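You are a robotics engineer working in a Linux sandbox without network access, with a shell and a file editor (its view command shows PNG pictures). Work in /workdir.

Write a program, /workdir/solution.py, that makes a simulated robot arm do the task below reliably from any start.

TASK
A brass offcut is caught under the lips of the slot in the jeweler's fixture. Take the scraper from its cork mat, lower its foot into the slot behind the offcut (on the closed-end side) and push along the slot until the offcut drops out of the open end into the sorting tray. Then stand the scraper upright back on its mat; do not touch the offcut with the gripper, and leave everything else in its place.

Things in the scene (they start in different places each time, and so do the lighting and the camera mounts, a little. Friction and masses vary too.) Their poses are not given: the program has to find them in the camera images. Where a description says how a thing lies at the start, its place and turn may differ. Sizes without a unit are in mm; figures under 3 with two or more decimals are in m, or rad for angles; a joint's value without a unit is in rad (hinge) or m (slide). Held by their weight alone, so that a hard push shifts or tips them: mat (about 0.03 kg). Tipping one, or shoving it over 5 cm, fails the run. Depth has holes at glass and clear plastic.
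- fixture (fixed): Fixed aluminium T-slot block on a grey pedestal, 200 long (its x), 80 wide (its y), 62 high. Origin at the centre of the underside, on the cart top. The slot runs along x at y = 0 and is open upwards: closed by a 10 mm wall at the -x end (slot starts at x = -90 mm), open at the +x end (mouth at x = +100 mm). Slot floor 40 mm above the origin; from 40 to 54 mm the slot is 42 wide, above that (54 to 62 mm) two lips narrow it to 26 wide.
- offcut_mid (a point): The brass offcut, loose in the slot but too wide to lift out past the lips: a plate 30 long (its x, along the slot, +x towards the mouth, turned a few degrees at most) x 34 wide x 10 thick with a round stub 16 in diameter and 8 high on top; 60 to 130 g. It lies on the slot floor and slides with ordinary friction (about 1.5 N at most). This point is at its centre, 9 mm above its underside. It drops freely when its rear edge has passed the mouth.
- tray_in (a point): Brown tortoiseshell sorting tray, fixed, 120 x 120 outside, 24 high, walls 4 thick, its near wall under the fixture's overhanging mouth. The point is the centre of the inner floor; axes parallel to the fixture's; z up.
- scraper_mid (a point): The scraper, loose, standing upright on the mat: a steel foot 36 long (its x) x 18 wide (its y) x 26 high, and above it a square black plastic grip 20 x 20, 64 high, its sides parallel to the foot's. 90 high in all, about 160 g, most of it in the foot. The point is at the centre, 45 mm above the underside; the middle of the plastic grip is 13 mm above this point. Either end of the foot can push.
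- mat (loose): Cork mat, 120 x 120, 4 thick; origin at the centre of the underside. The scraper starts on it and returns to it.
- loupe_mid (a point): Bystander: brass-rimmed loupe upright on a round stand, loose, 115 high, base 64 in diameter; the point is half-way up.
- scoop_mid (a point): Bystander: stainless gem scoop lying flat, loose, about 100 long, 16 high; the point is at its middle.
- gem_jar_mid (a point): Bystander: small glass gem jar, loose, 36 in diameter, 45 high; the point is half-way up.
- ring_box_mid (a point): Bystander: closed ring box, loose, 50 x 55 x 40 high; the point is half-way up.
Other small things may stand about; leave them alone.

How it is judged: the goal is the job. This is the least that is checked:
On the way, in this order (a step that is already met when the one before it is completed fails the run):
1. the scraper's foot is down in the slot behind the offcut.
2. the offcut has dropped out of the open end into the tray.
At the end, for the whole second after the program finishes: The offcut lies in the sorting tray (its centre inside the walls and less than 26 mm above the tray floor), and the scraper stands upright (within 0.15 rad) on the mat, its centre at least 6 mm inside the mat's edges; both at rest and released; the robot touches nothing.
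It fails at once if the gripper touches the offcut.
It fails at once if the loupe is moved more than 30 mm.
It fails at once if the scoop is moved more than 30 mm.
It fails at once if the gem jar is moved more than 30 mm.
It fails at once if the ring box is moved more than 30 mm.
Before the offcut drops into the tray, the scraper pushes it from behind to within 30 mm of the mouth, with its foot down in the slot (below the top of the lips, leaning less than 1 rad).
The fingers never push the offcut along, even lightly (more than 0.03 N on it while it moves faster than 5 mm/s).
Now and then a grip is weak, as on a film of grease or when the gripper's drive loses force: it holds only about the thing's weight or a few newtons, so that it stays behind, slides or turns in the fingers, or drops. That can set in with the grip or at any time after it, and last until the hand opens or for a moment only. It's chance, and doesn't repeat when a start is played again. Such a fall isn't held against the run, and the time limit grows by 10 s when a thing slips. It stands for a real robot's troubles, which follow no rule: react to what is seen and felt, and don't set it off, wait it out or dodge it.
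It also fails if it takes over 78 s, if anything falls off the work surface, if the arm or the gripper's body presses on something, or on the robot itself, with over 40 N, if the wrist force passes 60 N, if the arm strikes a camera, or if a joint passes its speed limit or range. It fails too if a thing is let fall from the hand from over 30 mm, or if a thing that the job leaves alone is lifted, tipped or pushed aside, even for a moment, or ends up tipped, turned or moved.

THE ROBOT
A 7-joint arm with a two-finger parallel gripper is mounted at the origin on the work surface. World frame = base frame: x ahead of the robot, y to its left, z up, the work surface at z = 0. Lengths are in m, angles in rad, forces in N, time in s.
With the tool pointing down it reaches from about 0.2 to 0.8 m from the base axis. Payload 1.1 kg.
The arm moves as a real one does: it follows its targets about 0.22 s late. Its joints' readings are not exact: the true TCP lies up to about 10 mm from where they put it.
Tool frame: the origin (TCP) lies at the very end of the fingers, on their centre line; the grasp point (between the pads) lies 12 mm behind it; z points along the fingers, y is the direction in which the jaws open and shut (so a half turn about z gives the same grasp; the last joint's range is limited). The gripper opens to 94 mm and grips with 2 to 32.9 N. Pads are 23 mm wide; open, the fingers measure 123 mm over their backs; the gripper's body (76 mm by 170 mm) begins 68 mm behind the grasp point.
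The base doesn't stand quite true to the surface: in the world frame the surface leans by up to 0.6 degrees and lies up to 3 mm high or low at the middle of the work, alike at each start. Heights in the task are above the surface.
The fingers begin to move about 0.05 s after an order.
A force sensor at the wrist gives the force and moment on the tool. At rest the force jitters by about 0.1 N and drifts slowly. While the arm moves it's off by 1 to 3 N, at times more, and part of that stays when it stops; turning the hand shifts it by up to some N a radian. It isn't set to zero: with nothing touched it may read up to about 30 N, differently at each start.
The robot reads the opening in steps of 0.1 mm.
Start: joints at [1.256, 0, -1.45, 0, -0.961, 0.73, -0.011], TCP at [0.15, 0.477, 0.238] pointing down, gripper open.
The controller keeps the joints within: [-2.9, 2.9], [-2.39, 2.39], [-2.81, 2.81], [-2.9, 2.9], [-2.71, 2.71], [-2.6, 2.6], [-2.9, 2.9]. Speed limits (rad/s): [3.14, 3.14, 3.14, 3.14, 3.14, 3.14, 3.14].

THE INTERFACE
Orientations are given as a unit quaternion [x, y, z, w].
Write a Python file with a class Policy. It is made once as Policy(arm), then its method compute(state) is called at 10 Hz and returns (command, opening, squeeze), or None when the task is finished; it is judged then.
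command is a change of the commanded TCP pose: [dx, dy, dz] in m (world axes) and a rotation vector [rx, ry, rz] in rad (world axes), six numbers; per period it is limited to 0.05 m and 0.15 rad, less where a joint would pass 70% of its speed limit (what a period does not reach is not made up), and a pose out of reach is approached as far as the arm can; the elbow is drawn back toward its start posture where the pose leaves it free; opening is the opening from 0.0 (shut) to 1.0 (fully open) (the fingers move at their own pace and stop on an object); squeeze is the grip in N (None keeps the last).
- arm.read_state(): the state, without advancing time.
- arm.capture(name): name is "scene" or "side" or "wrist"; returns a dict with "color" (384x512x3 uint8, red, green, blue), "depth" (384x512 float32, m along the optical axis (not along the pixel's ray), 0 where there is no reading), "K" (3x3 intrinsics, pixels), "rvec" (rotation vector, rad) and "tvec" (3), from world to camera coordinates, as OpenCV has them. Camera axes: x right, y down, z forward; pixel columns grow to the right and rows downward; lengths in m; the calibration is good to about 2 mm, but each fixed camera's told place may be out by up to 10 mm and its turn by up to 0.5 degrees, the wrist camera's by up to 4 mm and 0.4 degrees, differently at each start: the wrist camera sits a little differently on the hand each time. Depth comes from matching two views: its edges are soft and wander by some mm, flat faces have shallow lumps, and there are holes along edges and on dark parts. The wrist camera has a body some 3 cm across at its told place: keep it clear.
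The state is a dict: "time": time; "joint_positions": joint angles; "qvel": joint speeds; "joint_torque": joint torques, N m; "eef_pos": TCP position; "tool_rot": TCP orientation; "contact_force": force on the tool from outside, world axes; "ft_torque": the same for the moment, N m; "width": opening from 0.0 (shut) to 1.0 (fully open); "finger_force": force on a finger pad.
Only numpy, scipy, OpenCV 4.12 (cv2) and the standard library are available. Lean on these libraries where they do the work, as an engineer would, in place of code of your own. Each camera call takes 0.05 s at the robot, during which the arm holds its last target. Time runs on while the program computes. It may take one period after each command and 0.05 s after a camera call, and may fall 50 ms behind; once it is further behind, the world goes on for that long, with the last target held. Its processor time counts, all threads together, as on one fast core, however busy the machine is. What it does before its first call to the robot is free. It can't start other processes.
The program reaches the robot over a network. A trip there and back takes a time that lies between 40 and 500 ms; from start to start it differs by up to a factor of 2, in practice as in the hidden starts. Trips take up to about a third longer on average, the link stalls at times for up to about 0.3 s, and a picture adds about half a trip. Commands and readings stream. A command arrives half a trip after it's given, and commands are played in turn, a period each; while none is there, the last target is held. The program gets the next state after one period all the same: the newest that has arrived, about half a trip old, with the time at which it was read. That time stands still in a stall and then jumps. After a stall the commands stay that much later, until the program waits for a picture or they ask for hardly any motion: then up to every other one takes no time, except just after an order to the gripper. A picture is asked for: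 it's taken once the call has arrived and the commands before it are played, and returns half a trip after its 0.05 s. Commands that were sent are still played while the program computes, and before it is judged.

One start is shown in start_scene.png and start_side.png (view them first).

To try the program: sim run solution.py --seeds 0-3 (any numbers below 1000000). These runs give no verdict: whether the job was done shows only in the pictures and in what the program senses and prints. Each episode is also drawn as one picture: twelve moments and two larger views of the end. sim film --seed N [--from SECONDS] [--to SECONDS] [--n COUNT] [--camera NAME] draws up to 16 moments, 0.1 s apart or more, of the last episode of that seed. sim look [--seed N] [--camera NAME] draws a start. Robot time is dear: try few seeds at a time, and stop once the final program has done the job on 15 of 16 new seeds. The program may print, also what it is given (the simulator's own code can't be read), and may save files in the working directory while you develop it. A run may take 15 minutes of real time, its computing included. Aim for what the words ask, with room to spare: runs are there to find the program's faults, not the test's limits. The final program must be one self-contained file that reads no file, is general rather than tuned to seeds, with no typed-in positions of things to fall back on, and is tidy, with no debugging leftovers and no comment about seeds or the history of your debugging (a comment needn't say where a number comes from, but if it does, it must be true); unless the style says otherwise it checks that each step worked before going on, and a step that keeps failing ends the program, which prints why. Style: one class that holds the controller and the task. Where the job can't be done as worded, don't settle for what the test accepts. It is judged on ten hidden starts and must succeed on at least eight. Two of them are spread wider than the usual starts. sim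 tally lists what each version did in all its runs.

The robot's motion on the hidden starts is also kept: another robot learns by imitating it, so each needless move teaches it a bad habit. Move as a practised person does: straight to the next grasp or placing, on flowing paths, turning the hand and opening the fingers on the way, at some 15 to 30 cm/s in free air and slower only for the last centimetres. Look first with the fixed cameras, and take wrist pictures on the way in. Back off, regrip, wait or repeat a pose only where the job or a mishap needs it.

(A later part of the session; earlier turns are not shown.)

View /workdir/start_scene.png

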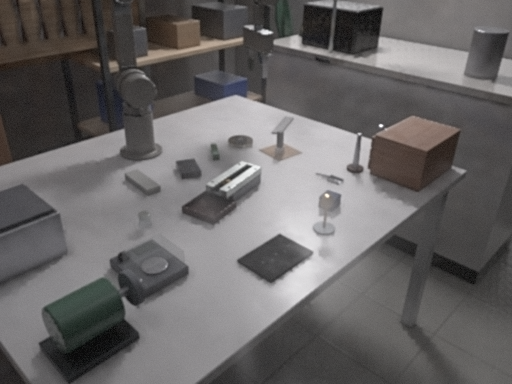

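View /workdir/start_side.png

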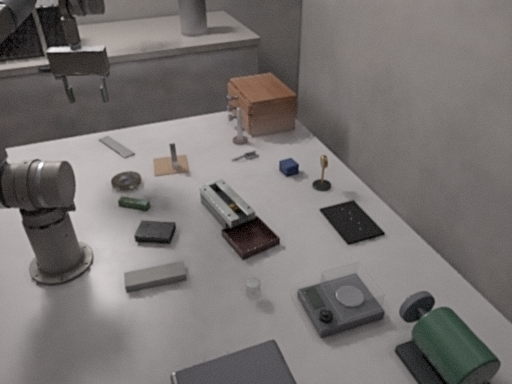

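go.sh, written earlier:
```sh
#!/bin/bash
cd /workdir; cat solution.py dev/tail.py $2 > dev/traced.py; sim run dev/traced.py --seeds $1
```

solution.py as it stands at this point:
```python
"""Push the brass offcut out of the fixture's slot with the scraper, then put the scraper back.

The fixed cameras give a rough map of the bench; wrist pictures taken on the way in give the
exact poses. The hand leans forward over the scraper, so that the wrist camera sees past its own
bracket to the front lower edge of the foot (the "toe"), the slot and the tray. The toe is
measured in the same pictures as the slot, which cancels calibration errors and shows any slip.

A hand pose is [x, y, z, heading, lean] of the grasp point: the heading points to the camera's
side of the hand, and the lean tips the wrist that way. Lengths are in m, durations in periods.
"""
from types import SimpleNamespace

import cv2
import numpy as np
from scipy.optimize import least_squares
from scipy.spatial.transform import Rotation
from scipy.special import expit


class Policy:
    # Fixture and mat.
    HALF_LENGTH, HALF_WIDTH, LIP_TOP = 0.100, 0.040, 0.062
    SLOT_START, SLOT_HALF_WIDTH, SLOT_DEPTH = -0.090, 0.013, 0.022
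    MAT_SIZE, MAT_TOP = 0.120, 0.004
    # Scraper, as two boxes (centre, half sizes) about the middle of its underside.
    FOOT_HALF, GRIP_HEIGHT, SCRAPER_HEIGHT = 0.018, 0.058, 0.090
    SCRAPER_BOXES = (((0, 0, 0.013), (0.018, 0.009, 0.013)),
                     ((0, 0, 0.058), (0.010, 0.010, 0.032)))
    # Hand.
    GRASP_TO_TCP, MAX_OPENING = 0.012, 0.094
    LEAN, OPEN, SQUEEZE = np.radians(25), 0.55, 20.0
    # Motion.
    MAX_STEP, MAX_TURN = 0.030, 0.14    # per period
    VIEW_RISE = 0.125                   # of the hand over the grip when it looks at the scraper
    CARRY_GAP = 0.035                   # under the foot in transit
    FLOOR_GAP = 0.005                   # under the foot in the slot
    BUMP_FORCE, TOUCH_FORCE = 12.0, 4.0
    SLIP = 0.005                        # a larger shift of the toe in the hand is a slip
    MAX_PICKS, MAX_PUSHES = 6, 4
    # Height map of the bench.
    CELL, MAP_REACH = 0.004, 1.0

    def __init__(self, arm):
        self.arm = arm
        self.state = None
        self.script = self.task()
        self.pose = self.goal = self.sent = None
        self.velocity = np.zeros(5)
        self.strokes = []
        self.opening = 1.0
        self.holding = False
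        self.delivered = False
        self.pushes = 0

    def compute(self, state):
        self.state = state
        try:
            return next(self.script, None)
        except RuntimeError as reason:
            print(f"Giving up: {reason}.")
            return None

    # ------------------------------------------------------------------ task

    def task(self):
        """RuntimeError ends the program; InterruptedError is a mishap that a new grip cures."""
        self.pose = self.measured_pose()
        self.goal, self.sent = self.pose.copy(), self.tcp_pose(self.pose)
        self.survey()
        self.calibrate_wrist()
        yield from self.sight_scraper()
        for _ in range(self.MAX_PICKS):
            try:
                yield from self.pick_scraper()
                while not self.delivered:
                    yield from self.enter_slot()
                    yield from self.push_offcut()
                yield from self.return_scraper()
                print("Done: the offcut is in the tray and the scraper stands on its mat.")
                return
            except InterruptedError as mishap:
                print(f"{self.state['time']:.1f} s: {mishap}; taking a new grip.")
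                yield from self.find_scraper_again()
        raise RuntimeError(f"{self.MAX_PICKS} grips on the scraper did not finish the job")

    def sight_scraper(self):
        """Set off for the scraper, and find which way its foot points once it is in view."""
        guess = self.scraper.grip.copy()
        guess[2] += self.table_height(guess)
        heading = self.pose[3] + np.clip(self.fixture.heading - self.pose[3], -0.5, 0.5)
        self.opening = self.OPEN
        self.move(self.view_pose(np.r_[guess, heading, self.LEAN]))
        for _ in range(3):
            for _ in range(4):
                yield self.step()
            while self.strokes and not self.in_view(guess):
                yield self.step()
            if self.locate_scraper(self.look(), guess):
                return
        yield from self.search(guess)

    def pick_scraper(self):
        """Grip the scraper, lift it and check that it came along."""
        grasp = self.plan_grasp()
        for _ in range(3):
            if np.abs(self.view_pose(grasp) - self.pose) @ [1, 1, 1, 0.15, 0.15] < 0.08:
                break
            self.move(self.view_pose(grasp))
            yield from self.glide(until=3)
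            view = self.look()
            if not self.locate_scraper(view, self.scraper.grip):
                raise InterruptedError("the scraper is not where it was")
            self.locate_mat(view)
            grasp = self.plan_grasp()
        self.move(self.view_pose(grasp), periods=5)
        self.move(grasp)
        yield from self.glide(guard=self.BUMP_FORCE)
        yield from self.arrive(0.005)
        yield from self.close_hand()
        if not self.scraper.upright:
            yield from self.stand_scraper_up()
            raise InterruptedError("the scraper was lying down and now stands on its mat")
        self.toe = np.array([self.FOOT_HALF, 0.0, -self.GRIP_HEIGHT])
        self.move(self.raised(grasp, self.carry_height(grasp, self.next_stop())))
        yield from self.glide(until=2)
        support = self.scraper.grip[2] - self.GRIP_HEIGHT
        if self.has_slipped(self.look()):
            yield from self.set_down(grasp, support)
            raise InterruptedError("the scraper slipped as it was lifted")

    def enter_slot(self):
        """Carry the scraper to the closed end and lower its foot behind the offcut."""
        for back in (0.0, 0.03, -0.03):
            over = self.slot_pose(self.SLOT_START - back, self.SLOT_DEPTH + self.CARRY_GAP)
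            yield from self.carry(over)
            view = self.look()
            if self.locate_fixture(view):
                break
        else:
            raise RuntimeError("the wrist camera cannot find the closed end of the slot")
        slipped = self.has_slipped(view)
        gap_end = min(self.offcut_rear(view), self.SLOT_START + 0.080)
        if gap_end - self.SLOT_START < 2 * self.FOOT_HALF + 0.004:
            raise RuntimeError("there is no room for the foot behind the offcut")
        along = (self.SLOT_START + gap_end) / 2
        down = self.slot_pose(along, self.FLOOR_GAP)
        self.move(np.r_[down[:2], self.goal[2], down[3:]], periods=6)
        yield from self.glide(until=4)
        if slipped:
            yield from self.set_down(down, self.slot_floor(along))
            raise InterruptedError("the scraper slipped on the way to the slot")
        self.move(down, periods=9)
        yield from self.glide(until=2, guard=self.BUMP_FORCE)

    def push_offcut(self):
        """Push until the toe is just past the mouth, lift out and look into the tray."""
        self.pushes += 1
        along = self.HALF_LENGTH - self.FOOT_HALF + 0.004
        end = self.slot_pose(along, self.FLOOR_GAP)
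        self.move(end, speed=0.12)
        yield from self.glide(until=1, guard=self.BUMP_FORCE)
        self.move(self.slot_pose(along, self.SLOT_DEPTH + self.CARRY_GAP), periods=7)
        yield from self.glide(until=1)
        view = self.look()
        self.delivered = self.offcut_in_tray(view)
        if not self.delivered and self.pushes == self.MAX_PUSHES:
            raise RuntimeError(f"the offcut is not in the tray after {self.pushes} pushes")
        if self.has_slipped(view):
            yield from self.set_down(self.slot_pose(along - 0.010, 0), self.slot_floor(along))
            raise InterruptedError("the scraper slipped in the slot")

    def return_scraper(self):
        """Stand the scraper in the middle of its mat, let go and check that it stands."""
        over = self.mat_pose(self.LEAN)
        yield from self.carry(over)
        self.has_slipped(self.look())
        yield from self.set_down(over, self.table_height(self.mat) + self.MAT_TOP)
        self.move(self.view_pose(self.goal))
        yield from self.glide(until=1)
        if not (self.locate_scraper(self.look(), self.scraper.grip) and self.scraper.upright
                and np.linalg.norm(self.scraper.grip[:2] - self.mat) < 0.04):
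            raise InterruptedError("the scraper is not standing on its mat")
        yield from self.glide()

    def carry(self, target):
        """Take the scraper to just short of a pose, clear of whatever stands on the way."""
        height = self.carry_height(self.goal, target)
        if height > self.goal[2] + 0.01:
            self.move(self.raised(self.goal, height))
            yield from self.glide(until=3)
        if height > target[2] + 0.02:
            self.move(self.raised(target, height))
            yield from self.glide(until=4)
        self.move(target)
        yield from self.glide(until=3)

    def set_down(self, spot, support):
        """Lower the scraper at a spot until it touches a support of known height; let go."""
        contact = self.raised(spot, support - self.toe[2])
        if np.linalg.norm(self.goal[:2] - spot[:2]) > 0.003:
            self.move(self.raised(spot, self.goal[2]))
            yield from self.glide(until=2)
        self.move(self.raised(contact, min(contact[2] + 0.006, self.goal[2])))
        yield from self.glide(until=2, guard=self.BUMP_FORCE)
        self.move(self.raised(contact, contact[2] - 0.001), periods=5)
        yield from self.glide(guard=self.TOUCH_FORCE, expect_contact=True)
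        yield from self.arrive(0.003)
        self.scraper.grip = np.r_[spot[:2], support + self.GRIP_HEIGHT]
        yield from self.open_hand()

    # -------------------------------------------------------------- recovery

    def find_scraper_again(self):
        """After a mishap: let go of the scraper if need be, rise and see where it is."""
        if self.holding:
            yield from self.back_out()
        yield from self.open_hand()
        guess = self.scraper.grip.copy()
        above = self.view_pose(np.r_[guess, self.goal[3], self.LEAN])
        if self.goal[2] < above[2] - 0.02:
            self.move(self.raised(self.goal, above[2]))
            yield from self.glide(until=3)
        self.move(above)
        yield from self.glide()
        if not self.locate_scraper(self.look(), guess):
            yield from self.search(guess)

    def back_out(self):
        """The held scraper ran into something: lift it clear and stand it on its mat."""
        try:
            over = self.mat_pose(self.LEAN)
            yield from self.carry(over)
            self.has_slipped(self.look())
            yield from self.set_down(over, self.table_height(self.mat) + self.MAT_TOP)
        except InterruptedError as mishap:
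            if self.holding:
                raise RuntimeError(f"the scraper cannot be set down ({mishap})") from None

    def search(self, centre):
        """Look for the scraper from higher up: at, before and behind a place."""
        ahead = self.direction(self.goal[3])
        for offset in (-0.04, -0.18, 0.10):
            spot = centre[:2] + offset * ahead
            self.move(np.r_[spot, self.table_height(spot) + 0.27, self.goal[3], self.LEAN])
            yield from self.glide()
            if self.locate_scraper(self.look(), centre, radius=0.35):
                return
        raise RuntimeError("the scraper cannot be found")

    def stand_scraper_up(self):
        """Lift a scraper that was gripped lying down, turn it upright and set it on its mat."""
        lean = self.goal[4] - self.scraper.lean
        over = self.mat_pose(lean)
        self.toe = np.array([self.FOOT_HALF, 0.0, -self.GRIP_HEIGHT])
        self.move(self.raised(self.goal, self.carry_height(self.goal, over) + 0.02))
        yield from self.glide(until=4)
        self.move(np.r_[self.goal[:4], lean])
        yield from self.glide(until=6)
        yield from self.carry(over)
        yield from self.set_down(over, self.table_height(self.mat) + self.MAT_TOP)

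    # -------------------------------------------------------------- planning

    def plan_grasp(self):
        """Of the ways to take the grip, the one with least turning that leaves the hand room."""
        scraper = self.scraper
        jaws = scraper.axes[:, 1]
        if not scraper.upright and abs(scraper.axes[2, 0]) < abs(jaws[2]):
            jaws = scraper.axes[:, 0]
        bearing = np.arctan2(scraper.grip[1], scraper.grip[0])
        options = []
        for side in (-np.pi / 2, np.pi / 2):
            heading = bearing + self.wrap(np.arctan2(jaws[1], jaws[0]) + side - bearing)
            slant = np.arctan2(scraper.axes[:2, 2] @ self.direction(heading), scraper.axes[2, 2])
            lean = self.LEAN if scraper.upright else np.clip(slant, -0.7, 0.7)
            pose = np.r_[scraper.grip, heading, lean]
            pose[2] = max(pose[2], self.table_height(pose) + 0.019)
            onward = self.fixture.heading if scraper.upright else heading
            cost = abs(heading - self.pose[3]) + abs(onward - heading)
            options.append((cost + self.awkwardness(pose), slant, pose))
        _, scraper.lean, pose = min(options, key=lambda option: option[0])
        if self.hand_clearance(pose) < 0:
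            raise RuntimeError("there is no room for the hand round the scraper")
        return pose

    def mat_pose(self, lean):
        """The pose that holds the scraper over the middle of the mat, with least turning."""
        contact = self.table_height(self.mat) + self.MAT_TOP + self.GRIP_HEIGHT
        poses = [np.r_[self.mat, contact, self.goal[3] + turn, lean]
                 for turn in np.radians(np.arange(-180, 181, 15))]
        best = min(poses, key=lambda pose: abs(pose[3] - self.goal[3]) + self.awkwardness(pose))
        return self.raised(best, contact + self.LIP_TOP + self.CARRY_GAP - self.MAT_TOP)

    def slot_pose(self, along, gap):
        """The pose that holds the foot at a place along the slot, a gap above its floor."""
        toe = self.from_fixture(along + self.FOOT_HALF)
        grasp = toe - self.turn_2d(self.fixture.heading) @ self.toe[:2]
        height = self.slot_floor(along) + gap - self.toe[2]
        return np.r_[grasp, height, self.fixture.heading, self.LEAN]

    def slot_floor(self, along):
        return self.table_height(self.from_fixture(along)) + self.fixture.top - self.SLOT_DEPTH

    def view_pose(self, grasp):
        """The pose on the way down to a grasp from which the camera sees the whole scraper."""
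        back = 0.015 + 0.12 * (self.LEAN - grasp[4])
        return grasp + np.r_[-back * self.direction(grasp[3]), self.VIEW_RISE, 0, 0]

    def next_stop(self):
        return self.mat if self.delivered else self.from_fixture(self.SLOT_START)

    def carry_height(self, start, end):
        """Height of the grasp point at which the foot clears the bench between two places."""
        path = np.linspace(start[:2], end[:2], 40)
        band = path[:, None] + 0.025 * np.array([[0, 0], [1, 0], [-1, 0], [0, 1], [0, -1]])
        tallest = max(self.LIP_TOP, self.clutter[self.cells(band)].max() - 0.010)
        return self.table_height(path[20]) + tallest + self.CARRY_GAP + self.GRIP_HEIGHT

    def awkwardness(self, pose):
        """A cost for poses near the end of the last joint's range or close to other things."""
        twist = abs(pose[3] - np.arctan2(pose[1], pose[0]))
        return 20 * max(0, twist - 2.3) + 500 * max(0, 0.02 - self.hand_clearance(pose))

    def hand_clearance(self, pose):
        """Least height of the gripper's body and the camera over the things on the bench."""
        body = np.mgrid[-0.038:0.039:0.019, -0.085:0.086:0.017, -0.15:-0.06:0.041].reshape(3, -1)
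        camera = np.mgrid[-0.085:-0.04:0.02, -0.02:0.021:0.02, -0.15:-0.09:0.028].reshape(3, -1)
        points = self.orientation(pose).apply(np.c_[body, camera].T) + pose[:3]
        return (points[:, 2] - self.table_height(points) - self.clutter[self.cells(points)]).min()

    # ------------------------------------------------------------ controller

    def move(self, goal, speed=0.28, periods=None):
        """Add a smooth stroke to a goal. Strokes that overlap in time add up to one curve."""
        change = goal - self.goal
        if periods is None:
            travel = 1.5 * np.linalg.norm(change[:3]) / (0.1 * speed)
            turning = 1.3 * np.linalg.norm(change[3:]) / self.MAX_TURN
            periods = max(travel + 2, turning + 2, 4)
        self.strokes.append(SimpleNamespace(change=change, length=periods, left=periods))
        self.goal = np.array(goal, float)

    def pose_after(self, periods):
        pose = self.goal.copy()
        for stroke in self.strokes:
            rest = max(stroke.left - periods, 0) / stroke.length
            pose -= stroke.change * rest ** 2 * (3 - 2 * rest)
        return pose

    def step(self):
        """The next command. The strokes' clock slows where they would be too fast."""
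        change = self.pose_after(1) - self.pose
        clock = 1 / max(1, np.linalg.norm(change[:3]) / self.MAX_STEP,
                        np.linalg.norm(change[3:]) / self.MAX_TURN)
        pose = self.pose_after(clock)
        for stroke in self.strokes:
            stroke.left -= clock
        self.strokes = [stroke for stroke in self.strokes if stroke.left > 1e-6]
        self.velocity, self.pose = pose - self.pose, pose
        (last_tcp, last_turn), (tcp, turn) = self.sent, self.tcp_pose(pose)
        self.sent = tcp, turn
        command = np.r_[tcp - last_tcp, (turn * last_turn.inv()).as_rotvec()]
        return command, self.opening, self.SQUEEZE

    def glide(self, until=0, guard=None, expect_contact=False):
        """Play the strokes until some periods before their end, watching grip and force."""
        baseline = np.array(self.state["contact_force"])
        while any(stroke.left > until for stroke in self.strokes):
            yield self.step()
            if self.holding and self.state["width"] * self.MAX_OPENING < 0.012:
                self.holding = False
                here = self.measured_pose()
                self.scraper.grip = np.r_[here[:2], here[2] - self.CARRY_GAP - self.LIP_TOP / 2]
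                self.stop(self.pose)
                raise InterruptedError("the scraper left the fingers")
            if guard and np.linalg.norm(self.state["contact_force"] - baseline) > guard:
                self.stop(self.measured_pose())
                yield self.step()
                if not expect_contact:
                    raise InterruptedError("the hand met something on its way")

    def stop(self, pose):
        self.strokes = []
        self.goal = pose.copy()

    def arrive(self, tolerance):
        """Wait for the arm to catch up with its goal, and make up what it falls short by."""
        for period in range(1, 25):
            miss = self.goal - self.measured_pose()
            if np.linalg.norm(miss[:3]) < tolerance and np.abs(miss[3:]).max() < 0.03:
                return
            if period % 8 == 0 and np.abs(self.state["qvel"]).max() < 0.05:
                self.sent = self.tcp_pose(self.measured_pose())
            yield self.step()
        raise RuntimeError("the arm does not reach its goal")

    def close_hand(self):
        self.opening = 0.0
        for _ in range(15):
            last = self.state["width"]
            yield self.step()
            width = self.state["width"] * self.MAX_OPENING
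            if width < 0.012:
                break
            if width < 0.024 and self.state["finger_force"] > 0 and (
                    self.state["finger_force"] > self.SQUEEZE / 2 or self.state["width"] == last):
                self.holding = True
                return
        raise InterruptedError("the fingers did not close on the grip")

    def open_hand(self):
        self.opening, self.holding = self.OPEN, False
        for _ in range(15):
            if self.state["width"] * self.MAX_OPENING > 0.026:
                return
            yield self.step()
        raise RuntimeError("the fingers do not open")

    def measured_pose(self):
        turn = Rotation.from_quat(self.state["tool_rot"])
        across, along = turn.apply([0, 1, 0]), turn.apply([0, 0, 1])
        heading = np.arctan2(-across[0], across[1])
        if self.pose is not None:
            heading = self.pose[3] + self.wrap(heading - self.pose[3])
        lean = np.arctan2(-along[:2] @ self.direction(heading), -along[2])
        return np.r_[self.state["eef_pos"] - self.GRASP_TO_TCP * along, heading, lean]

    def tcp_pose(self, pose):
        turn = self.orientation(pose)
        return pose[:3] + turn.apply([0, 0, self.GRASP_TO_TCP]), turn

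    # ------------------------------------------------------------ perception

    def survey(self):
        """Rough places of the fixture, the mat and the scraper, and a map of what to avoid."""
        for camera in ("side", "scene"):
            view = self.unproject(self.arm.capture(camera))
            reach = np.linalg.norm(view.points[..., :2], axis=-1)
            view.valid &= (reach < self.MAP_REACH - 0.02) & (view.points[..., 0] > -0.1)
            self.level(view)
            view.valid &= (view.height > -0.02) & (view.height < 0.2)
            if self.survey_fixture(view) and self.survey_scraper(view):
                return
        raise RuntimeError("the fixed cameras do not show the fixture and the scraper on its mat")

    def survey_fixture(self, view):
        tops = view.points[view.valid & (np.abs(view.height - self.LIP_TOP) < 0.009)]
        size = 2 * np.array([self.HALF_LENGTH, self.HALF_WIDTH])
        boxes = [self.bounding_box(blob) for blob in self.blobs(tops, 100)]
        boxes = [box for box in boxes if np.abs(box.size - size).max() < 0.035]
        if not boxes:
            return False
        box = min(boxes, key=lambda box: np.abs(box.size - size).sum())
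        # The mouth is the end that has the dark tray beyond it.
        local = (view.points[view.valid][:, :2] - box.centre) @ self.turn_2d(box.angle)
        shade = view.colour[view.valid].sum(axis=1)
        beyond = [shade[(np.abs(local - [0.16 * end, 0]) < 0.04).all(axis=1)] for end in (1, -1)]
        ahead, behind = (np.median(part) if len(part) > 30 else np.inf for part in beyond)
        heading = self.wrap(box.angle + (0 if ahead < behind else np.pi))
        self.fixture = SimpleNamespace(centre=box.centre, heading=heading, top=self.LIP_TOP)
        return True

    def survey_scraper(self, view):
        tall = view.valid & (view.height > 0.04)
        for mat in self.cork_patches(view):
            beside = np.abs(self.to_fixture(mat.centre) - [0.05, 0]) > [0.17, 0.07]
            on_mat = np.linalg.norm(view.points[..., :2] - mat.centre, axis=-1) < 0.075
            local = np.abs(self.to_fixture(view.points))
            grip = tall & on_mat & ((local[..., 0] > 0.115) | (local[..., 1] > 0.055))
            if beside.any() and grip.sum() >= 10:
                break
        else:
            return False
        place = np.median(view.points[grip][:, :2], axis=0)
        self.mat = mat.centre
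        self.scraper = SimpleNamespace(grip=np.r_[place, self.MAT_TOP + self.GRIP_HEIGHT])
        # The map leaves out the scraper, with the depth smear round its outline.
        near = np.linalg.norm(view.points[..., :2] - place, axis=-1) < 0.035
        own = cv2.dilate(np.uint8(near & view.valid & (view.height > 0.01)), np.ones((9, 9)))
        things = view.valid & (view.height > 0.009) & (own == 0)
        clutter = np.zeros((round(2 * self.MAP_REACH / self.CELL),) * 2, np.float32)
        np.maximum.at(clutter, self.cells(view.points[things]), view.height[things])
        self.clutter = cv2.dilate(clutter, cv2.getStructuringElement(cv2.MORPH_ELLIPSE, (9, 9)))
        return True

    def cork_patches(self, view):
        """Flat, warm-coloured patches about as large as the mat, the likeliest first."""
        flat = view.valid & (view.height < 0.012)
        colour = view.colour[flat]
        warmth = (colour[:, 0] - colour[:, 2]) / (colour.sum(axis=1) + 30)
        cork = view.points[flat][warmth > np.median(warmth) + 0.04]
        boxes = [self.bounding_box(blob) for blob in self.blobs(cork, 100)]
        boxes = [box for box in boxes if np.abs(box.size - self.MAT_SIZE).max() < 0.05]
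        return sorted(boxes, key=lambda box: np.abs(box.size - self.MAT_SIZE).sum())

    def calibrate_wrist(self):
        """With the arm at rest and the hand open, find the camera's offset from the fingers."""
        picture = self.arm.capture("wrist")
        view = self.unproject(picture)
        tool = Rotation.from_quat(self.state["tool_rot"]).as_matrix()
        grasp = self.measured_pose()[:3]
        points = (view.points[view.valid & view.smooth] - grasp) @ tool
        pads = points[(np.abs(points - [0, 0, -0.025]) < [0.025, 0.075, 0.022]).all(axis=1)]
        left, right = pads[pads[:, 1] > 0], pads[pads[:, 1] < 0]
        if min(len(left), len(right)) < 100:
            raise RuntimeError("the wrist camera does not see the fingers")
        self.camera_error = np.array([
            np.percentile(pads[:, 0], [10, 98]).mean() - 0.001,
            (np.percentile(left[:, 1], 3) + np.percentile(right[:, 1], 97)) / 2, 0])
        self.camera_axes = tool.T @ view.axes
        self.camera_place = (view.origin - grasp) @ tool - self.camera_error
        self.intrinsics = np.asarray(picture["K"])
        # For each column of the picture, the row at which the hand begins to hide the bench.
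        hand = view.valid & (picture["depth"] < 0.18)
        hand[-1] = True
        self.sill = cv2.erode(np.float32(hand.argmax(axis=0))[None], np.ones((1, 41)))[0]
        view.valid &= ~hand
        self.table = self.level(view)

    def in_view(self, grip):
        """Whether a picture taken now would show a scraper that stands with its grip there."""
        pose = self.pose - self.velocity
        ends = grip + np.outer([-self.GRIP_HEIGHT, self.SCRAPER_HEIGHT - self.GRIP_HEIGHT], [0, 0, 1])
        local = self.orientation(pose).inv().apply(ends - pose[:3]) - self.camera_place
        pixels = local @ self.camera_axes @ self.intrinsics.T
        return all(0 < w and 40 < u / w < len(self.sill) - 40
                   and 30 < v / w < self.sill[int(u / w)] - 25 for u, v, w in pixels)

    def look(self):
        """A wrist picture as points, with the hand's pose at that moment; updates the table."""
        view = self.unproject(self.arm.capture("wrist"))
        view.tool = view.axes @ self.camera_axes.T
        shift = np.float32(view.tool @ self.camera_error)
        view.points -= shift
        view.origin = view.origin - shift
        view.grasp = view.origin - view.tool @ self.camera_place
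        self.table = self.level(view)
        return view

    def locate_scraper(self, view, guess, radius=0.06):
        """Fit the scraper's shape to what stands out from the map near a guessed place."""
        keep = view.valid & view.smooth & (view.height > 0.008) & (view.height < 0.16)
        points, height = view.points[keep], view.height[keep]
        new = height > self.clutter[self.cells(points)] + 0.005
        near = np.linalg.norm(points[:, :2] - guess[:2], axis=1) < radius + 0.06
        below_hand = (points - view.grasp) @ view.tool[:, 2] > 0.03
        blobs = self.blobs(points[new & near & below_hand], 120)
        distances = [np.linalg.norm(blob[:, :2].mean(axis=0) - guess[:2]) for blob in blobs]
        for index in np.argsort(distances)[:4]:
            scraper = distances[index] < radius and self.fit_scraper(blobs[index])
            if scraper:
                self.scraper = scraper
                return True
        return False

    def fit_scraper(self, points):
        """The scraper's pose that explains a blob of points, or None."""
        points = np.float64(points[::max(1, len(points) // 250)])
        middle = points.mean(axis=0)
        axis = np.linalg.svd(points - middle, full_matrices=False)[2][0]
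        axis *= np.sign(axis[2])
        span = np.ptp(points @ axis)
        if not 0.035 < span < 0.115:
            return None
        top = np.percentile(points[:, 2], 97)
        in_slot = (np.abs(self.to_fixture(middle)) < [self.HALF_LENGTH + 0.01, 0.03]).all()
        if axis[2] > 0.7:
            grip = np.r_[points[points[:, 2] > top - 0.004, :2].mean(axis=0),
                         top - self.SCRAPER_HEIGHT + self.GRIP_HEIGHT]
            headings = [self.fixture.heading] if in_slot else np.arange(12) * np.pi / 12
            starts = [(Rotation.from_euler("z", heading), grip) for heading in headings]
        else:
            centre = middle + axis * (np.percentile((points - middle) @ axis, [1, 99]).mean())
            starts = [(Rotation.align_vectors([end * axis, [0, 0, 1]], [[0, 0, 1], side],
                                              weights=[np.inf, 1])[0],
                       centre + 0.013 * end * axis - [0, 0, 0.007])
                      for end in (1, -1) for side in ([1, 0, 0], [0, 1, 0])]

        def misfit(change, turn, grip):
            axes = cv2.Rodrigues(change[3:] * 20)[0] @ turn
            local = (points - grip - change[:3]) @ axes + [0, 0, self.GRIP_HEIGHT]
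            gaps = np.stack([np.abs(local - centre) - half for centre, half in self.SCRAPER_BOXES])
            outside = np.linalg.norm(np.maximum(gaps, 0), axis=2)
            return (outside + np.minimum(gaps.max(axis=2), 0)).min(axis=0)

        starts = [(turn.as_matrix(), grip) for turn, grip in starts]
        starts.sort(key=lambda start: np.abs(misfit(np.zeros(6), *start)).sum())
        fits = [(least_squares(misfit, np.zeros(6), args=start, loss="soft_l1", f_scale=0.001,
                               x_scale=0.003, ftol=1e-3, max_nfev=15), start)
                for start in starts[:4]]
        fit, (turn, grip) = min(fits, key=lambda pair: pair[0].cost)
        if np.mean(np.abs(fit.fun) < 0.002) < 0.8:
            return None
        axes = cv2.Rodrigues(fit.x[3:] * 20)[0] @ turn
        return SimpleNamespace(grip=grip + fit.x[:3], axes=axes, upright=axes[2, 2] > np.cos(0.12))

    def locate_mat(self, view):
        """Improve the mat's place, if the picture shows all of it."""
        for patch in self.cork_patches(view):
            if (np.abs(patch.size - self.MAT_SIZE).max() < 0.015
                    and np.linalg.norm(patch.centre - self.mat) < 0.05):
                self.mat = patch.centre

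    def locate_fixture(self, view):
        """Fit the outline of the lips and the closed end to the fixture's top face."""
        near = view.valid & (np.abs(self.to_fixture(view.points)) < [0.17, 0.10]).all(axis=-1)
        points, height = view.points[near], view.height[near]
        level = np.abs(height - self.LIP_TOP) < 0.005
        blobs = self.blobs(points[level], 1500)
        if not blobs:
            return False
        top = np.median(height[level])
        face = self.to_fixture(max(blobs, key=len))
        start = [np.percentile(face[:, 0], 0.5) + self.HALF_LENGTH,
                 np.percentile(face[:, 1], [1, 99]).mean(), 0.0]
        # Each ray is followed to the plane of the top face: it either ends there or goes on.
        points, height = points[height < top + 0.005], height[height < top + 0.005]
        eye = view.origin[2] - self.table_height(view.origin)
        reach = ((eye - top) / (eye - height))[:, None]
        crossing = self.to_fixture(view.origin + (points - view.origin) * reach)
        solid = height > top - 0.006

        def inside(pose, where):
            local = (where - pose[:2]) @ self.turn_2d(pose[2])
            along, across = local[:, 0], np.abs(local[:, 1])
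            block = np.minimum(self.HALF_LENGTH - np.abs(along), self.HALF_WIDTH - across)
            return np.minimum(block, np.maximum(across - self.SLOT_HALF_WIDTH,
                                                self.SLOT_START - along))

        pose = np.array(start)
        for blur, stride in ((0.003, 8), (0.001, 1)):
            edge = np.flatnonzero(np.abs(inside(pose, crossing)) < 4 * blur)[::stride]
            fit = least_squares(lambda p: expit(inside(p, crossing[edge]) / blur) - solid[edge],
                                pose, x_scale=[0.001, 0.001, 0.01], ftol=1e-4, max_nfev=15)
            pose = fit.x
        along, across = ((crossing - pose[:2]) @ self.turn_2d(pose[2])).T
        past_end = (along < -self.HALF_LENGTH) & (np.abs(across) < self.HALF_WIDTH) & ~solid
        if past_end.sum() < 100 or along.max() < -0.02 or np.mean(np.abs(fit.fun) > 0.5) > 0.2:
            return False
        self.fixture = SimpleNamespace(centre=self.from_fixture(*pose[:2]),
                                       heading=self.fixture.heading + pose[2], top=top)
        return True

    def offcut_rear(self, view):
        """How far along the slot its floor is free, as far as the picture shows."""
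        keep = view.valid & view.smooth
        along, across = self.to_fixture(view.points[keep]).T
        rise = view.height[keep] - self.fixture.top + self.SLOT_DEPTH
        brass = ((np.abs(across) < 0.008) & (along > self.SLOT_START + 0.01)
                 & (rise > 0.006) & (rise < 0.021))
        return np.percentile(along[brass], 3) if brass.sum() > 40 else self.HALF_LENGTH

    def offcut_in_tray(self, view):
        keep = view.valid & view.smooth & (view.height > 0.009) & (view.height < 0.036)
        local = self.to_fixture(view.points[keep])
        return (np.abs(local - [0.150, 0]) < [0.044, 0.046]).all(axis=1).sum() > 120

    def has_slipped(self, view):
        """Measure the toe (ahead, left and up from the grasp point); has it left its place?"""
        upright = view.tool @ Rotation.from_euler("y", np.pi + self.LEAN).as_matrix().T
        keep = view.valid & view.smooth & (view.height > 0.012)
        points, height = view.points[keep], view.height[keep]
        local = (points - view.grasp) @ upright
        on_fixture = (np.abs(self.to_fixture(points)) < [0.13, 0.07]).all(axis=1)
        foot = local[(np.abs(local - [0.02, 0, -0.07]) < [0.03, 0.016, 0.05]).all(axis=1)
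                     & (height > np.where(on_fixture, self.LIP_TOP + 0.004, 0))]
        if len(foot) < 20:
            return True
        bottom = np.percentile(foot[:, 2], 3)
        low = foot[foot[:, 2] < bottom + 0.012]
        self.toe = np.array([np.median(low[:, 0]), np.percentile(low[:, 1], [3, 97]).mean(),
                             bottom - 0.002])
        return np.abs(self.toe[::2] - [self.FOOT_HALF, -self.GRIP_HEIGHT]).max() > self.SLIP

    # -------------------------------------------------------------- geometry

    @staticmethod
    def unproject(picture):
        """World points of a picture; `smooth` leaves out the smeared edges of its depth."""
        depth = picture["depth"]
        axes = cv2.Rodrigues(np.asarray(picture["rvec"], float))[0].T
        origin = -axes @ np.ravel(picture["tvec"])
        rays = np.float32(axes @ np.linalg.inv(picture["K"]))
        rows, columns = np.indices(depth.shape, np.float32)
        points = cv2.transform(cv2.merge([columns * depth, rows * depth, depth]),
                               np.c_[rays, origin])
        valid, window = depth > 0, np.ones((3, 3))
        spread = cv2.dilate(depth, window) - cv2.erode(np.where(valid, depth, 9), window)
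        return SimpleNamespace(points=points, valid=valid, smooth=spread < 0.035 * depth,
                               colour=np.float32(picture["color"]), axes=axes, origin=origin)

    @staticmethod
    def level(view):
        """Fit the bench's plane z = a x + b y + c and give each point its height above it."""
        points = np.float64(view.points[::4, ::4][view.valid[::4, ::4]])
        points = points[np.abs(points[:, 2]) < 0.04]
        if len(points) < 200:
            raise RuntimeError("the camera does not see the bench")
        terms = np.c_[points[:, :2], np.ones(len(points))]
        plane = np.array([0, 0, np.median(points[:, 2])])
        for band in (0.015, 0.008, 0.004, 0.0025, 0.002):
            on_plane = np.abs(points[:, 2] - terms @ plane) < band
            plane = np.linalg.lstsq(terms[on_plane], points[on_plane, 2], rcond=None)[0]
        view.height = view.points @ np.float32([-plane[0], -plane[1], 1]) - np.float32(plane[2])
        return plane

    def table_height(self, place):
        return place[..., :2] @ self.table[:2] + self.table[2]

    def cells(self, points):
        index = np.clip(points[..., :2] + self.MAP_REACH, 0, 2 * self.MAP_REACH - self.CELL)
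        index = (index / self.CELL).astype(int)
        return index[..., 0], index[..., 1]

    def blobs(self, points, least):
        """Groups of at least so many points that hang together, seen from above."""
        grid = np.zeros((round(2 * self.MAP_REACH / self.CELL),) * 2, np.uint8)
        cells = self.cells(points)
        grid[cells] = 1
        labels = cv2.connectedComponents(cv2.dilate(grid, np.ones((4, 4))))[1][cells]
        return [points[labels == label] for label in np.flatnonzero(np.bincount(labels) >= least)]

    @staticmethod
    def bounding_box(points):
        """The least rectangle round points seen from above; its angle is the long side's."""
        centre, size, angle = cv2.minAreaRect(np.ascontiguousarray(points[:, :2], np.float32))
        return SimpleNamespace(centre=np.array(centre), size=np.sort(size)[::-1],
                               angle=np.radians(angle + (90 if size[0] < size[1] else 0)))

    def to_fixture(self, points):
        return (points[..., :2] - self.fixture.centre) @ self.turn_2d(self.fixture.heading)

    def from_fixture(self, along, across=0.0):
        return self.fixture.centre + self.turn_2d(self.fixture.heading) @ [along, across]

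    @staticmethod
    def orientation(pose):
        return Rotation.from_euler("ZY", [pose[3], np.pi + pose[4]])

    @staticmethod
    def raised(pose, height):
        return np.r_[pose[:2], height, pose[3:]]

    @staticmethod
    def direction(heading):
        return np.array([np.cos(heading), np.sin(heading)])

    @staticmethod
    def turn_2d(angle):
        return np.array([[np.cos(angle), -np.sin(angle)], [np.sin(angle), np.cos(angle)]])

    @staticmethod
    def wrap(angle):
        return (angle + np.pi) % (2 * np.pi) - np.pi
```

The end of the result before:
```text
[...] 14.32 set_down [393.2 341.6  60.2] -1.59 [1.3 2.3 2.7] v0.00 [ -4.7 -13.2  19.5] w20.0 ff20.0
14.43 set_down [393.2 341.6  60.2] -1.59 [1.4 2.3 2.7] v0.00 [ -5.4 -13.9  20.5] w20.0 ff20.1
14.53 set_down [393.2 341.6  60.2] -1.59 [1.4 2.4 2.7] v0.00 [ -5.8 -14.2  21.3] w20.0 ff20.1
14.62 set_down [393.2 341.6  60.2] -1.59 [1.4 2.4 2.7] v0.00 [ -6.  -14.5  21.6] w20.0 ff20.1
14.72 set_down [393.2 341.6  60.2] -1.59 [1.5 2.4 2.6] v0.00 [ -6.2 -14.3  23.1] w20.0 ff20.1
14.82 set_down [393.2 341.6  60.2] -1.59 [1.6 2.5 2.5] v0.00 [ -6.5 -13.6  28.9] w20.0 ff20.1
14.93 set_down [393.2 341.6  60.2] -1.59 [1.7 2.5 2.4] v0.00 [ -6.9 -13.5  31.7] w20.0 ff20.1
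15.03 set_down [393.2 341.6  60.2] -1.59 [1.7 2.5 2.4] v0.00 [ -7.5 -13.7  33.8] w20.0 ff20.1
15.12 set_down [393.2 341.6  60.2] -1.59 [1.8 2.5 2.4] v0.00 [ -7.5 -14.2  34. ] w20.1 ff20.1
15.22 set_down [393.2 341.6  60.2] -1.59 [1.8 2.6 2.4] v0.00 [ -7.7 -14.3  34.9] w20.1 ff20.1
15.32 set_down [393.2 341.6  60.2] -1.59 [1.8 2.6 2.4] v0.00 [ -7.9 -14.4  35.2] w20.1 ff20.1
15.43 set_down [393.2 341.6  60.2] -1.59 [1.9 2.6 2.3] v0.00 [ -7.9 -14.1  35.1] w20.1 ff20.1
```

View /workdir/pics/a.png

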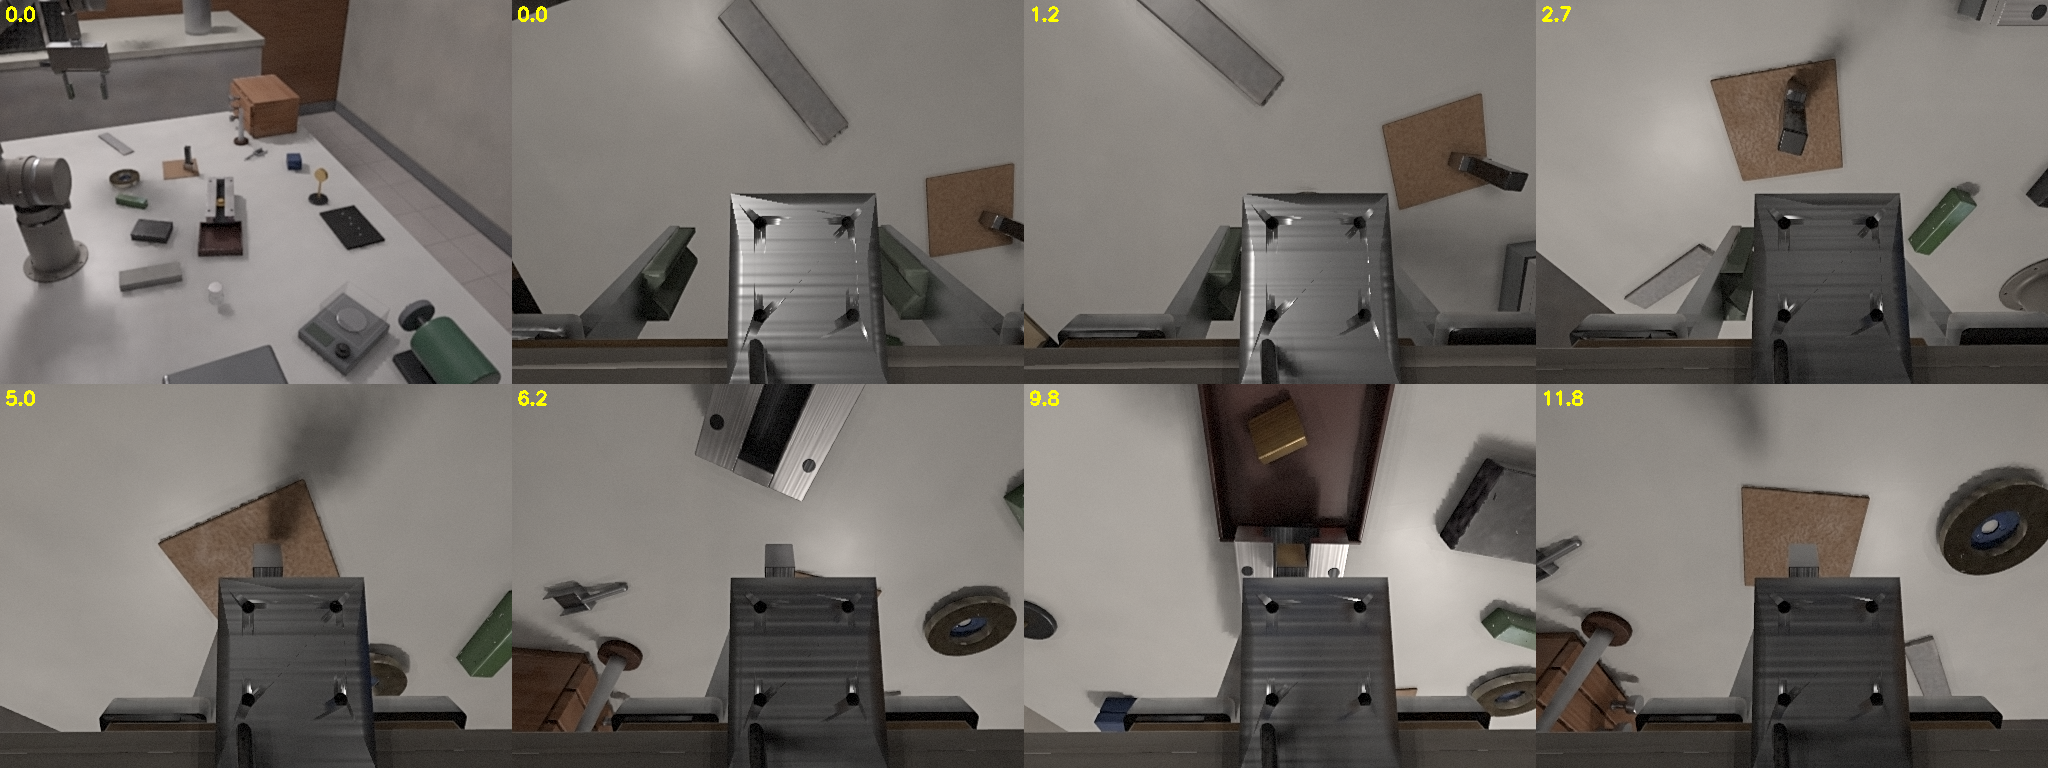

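```bash
cd /workdir; cat > dev/ed.py <<'E'
class Ed:
    def __init__(s): s.s=open('/workdir/solution.py').read()
    def rep(s,a,b):
        assert s.s.count(a)==1,(s.s.count(a),a); s.s=s.s.replace(a,b)
    def span(s,a,b,new):
        assert s.s.count(a)==1,a; i=s.s.index(a); j=s.s.index(b,i); s.s=s.s[:i]+new+s.s[j:]
    def save(s): open('/workdir/solution.py','w').write(s.s)
E
cd dev; python3 - <<'E'
from ed import Ed
e=Ed()
e.rep("0.55, 20.0","0.55, 15.0")
e.rep("12.0, 4.0","12.0, 3.0")
e.rep('''            for _ in range(4):
                yield self.step()
            while self.strokes and not self.in_view(guess):
                yield self.step()
''','''            for _ in range(4):
                yield self.step()
            yield from self.glide(sight=self.scraper_ends(guess))
''')
e.span('''        for _ in range(3):
            if np.abs(self.view_pose''','''        yield from self.close_hand()''','''        for _ in range(3):
            self.move(self.view_pose(grasp))
            yield from self.glide(until=5)
            yield from self.glide(sight=self.scraper_ends(self.scraper.grip))
            view = self.look()
            if not self.locate_scraper(view, self.scraper.grip):
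                raise InterruptedError("the scraper is not where it was")
            self.locate_mat(view)
            planned, grasp = grasp, self.plan_grasp()
            if np.abs(grasp - planned)[3:].max() < 0.3:
                break
        self.move(self.view_pose(grasp), periods=5)
        self.move(grasp, speed=0.22)
        yield from self.glide(until=3)
        yield from self.glide(guard=self.BUMP_FORCE, within=0.006)
''')
e.rep('''            over = self.slot_pose(self.SLOT_START - back, self.SLOT_DEPTH + self.CARRY_GAP)
            yield from self.carry(over)
''','''            over = self.slot_pose(self.SLOT_START - back, self.SLOT_DEPTH + self.CARRY_GAP)
            yield from self.carry(over)
            ends = np.array([self.from_fixture(along) for along in (-self.HALF_LENGTH, -0.015)])
            yield from self.glide(sight=np.c_[ends, self.table_height(ends) + self.LIP_TOP])
''')
e.span('''        self.move(self.raised(contact, min(''','''        self.scraper.grip = np.r_[spot''','''        self.move(self.raised(contact, min(contact[2] + 0.006, self.goal[2])), speed=0.22)
        yield from self.glide(until=2, guard=self.BUMP_FORCE)
        self.move(self.raised(contact, contact[2] - 0.002), periods=5)
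        yield from self.glide(until=1, guard=self.BUMP_FORCE)
        yield from self.touch_down()
''')
e.rep('''        self.move(above)
        yield from self.glide()
''','''        self.move(above)
        yield from self.glide(within=0.01)
''')
e.span('''    def glide(self''','''    def close_hand''','''    def glide(self, until=0, guard=None, sight=None, within=None):
        """Play the strokes until some periods before their end.

        guard: a change of force that counts as a bump. sight: stop once these points are in
        the wrist camera's view. within: go on until the arm itself is this close to its goal.
        """
        baseline = np.array(self.state["contact_force"])
        waited = 0
        while True:
            if not any(stroke.left > until for stroke in self.strokes):
                miss = self.goal - self.measured_pose()
                if within is None or np.linalg.norm(miss * [1, 1, 1, 0.1, 0.1]) < within:
                    return
                waited += 1
                if waited > 30:
                    raise RuntimeError("the arm does not reach its goal")
                if waited % 10 == 0 and np.abs(self.state["qvel"]).max() < 0.05:
                    self.make_up(self.measured_pose())
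            elif sight is not None and self.in_view(sight):
                return
            yield self.step()
            self.check_hold()
            if guard and np.linalg.norm(self.state["contact_force"] - baseline) > guard:
                self.halt()
                raise InterruptedError("the hand met something on its way")

    def touch_down(self):
        """Finish a descent: it ends when the foot is felt to land, or at its goal."""
        baseline = self.state["contact_force"][2]
        for _ in range(12):
            yield self.step()
            if self.state["contact_force"][2] - baseline > self.TOUCH_FORCE:
                self.halt()
                return
            if not self.strokes and self.measured_pose()[2] < self.goal[2] + 0.0015:
                return

    def check_hold(self):
        if self.holding and self.state["width"] * self.MAX_OPENING < 0.012:
            self.holding = False
            here = self.measured_pose()
            self.scraper.grip = self.raised(here, self.table_height(here) + self.GRIP_HEIGHT)[:3]
            self.halt()
            raise InterruptedError("the scraper left the fingers")

    def halt(self):
        """Drop the strokes and bring the target back to where the arm is."""
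        self.strokes, self.goal = [], self.pose.copy()
        self.move(self.measured_pose(), periods=1)

    def make_up(self, reached):
        """The arm has come to rest short of its goal: go on from where it is."""
        goal = self.goal
        self.pose, self.goal, self.sent = reached, reached.copy(), self.tcp_pose(reached)
        self.move(goal)

''')
e.span('''    def in_view(self''','''        pixels = local @''','''    def in_view(self, points):
        """Whether a wrist picture taken now, with the arm's lag, would show these points."""
        pose = self.pose - 1.5 * self.velocity
        local = self.orientation(pose).inv().apply(points - pose[:3]) - self.camera_place
''')
e.rep("and 30 < v / w < self.sill[int(u / w)] - 25","and 15 < v / w < self.sill[int(u / w)] - 20")
e.rep('''    def next_stop(''','''    def scraper_ends(self, grip):
        return grip + np.outer([-self.GRIP_HEIGHT, self.SCRAPER_HEIGHT - self.GRIP_HEIGHT], [0, 0, 1])

    def next_stop(''')
e.rep('''        if past_end.sum() < 100 or along.max() < -0.02 or np.mean(np.abs(fit.fun) > 0.5) > 0.2:
''','''        seen_to = along[np.abs(across) < self.HALF_WIDTH / 2].max(initial=-1)
        if past_end.sum() < 100 or seen_to < -0.02 or np.mean(np.abs(fit.fun) > 0.5) > 0.2:
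''')
e.rep("bottom - 0.002]","bottom - 0.004]")
e.save()
E
./go.sh 0-3
```

```text
seed 0: ran (16.27 s)
  peaks (forces smoothed over 0.04 s; joint_speed as a share of its limit): {'wrist_N': 4.28, 'joint_speed': 0.34}
  printed:
    1.3 scraper True (array([0.4223, 0.3176, 0.0602]), 147, array([ 0.0158, -0.007 ,  0.9999]))
    2.5 scraper True (array([0.421 , 0.3221, 0.0618]), 147, array([ 0.0146, -0.0005,  0.9999]))
    4.8 toe [ 17.1  -0.2 -59.3] False
    6.3 fixture True [0.462  0.0623] -1.86 rear 0.100
    6.3 toe [ 17.1   0.4 -59.4] False
    9.9 toe [ 17.2   0.3 -59.5] False
    12.0 toe [ 17.2   0.1 -59. ] False
    14.6 scraper True (array([0.3935, 0.3421, 0.0619]), 88, array([ 0.0106, -0.0002,  0.9999]))
    Done: the offcut is in the tray and the scraper stands on its mat.
    r003 pick_scraper@1.3 close_hand@3.9 enter_slot@4.8 push_offcut@7.4 return_scraper@9.9 set_down@12.0 open_hand@13.6
seed 1: ran (12.87 s)
  peaks (forces smoothed over 0.04 s; joint_speed as a share of its limit): {'wrist_N': 1.32, 'joint_speed': 0.59}
  printed:
    3.3 scraper False False
    3.8 scraper False False
    4.4 scraper False False
    5.2 scraper False False
    6.4 scraper True (array([ 0.6828, -0.3527,  0.0081]), 101, array([ 0.981 ,  0.1923, -0.0264]))
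    7.8 scraper False False
    7.8 s: the scraper is not where it was; taking a new grip.
    Giving up: the arm does not reach its goal.
    r001 search@4.4 pick_scraper@6.4 find_scraper_again@7.8 open_hand@7.8
seed 2: ran (17.34 s)
  peaks (forces smoothed over 0.04 s; joint_speed as a share of its limit): {'wrist_N': 4.95, 'joint_speed': 0.36}
  printed:
    1.8 scraper True (array([0.459 , 0.2086, 0.0601]), 84, array([0.0186, 0.0113, 0.9998]))
    4.0 scraper True (array([0.457 , 0.2159, 0.0599]), 82, array([0.0171, 0.005 , 0.9998]))
    6.4 toe [ 19.8   0.5 -59. ] False
    7.5 fixture True [0.5845 0.0563] -1.817 rear 0.100
    7.5 toe [ 19.8   0.6 -58.3] False
    11.1 toe [ 19.7   0.3 -59.2] False
    12.9 toe [ 19.7   0.3 -58.8] False
    15.7 scraper True (array([0.4661, 0.2387, 0.0592]), 74, array([ 0.0447, -0.0057,  0.999 ]))
    Done: the offcut is in the tray and the scraper stands on its mat.
    r004 pick_scraper@1.8 close_hand@5.5 enter_slot@6.4 push_offcut@8.6 return_scraper@11.1 set_down@12.9 open_hand@14.6
seed 3: ran (12.94 s)
  peaks (forces smoothed over 0.04 s; joint_speed as a share of its limit): {'wrist_N': 3.07, 'joint_speed': 0.61}
  printed:
    2.0 scraper True (array([0.5304, 0.2372, 0.0605]), 179, array([ 0.0198, -0.0019,  0.9998]))
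    2.6 scraper True (array([0.5289, 0.2388, 0.0607]), 180, array([0.0178, 0.0009, 0.9998]))
    5.5 toe [ 18.5   1.  -58.9] False
    8.9 fixture False [0.7571 0.4994] -3.109 rear 0.100
    10.2 fixture False [0.7571 0.4994] -3.109 rear 0.100
    11.4 fixture False [0.7571 0.4994] -3.109 rear 0.100
    Giving up: the wrist camera cannot find the closed end of the slot.
    r002 pick_scraper@2.0 close_hand@4.1 enter_slot@5.5
seed 0 drawn, picture: /workdir/pics/film_15_0.png
seed 1 drawn, picture: /workdir/pics/film_15_1.png
seed 2 drawn, picture: /workdir/pics/film_15_2.png
seed 3 drawn, picture: /workdir/pics/film_15_3.png
4 run
```

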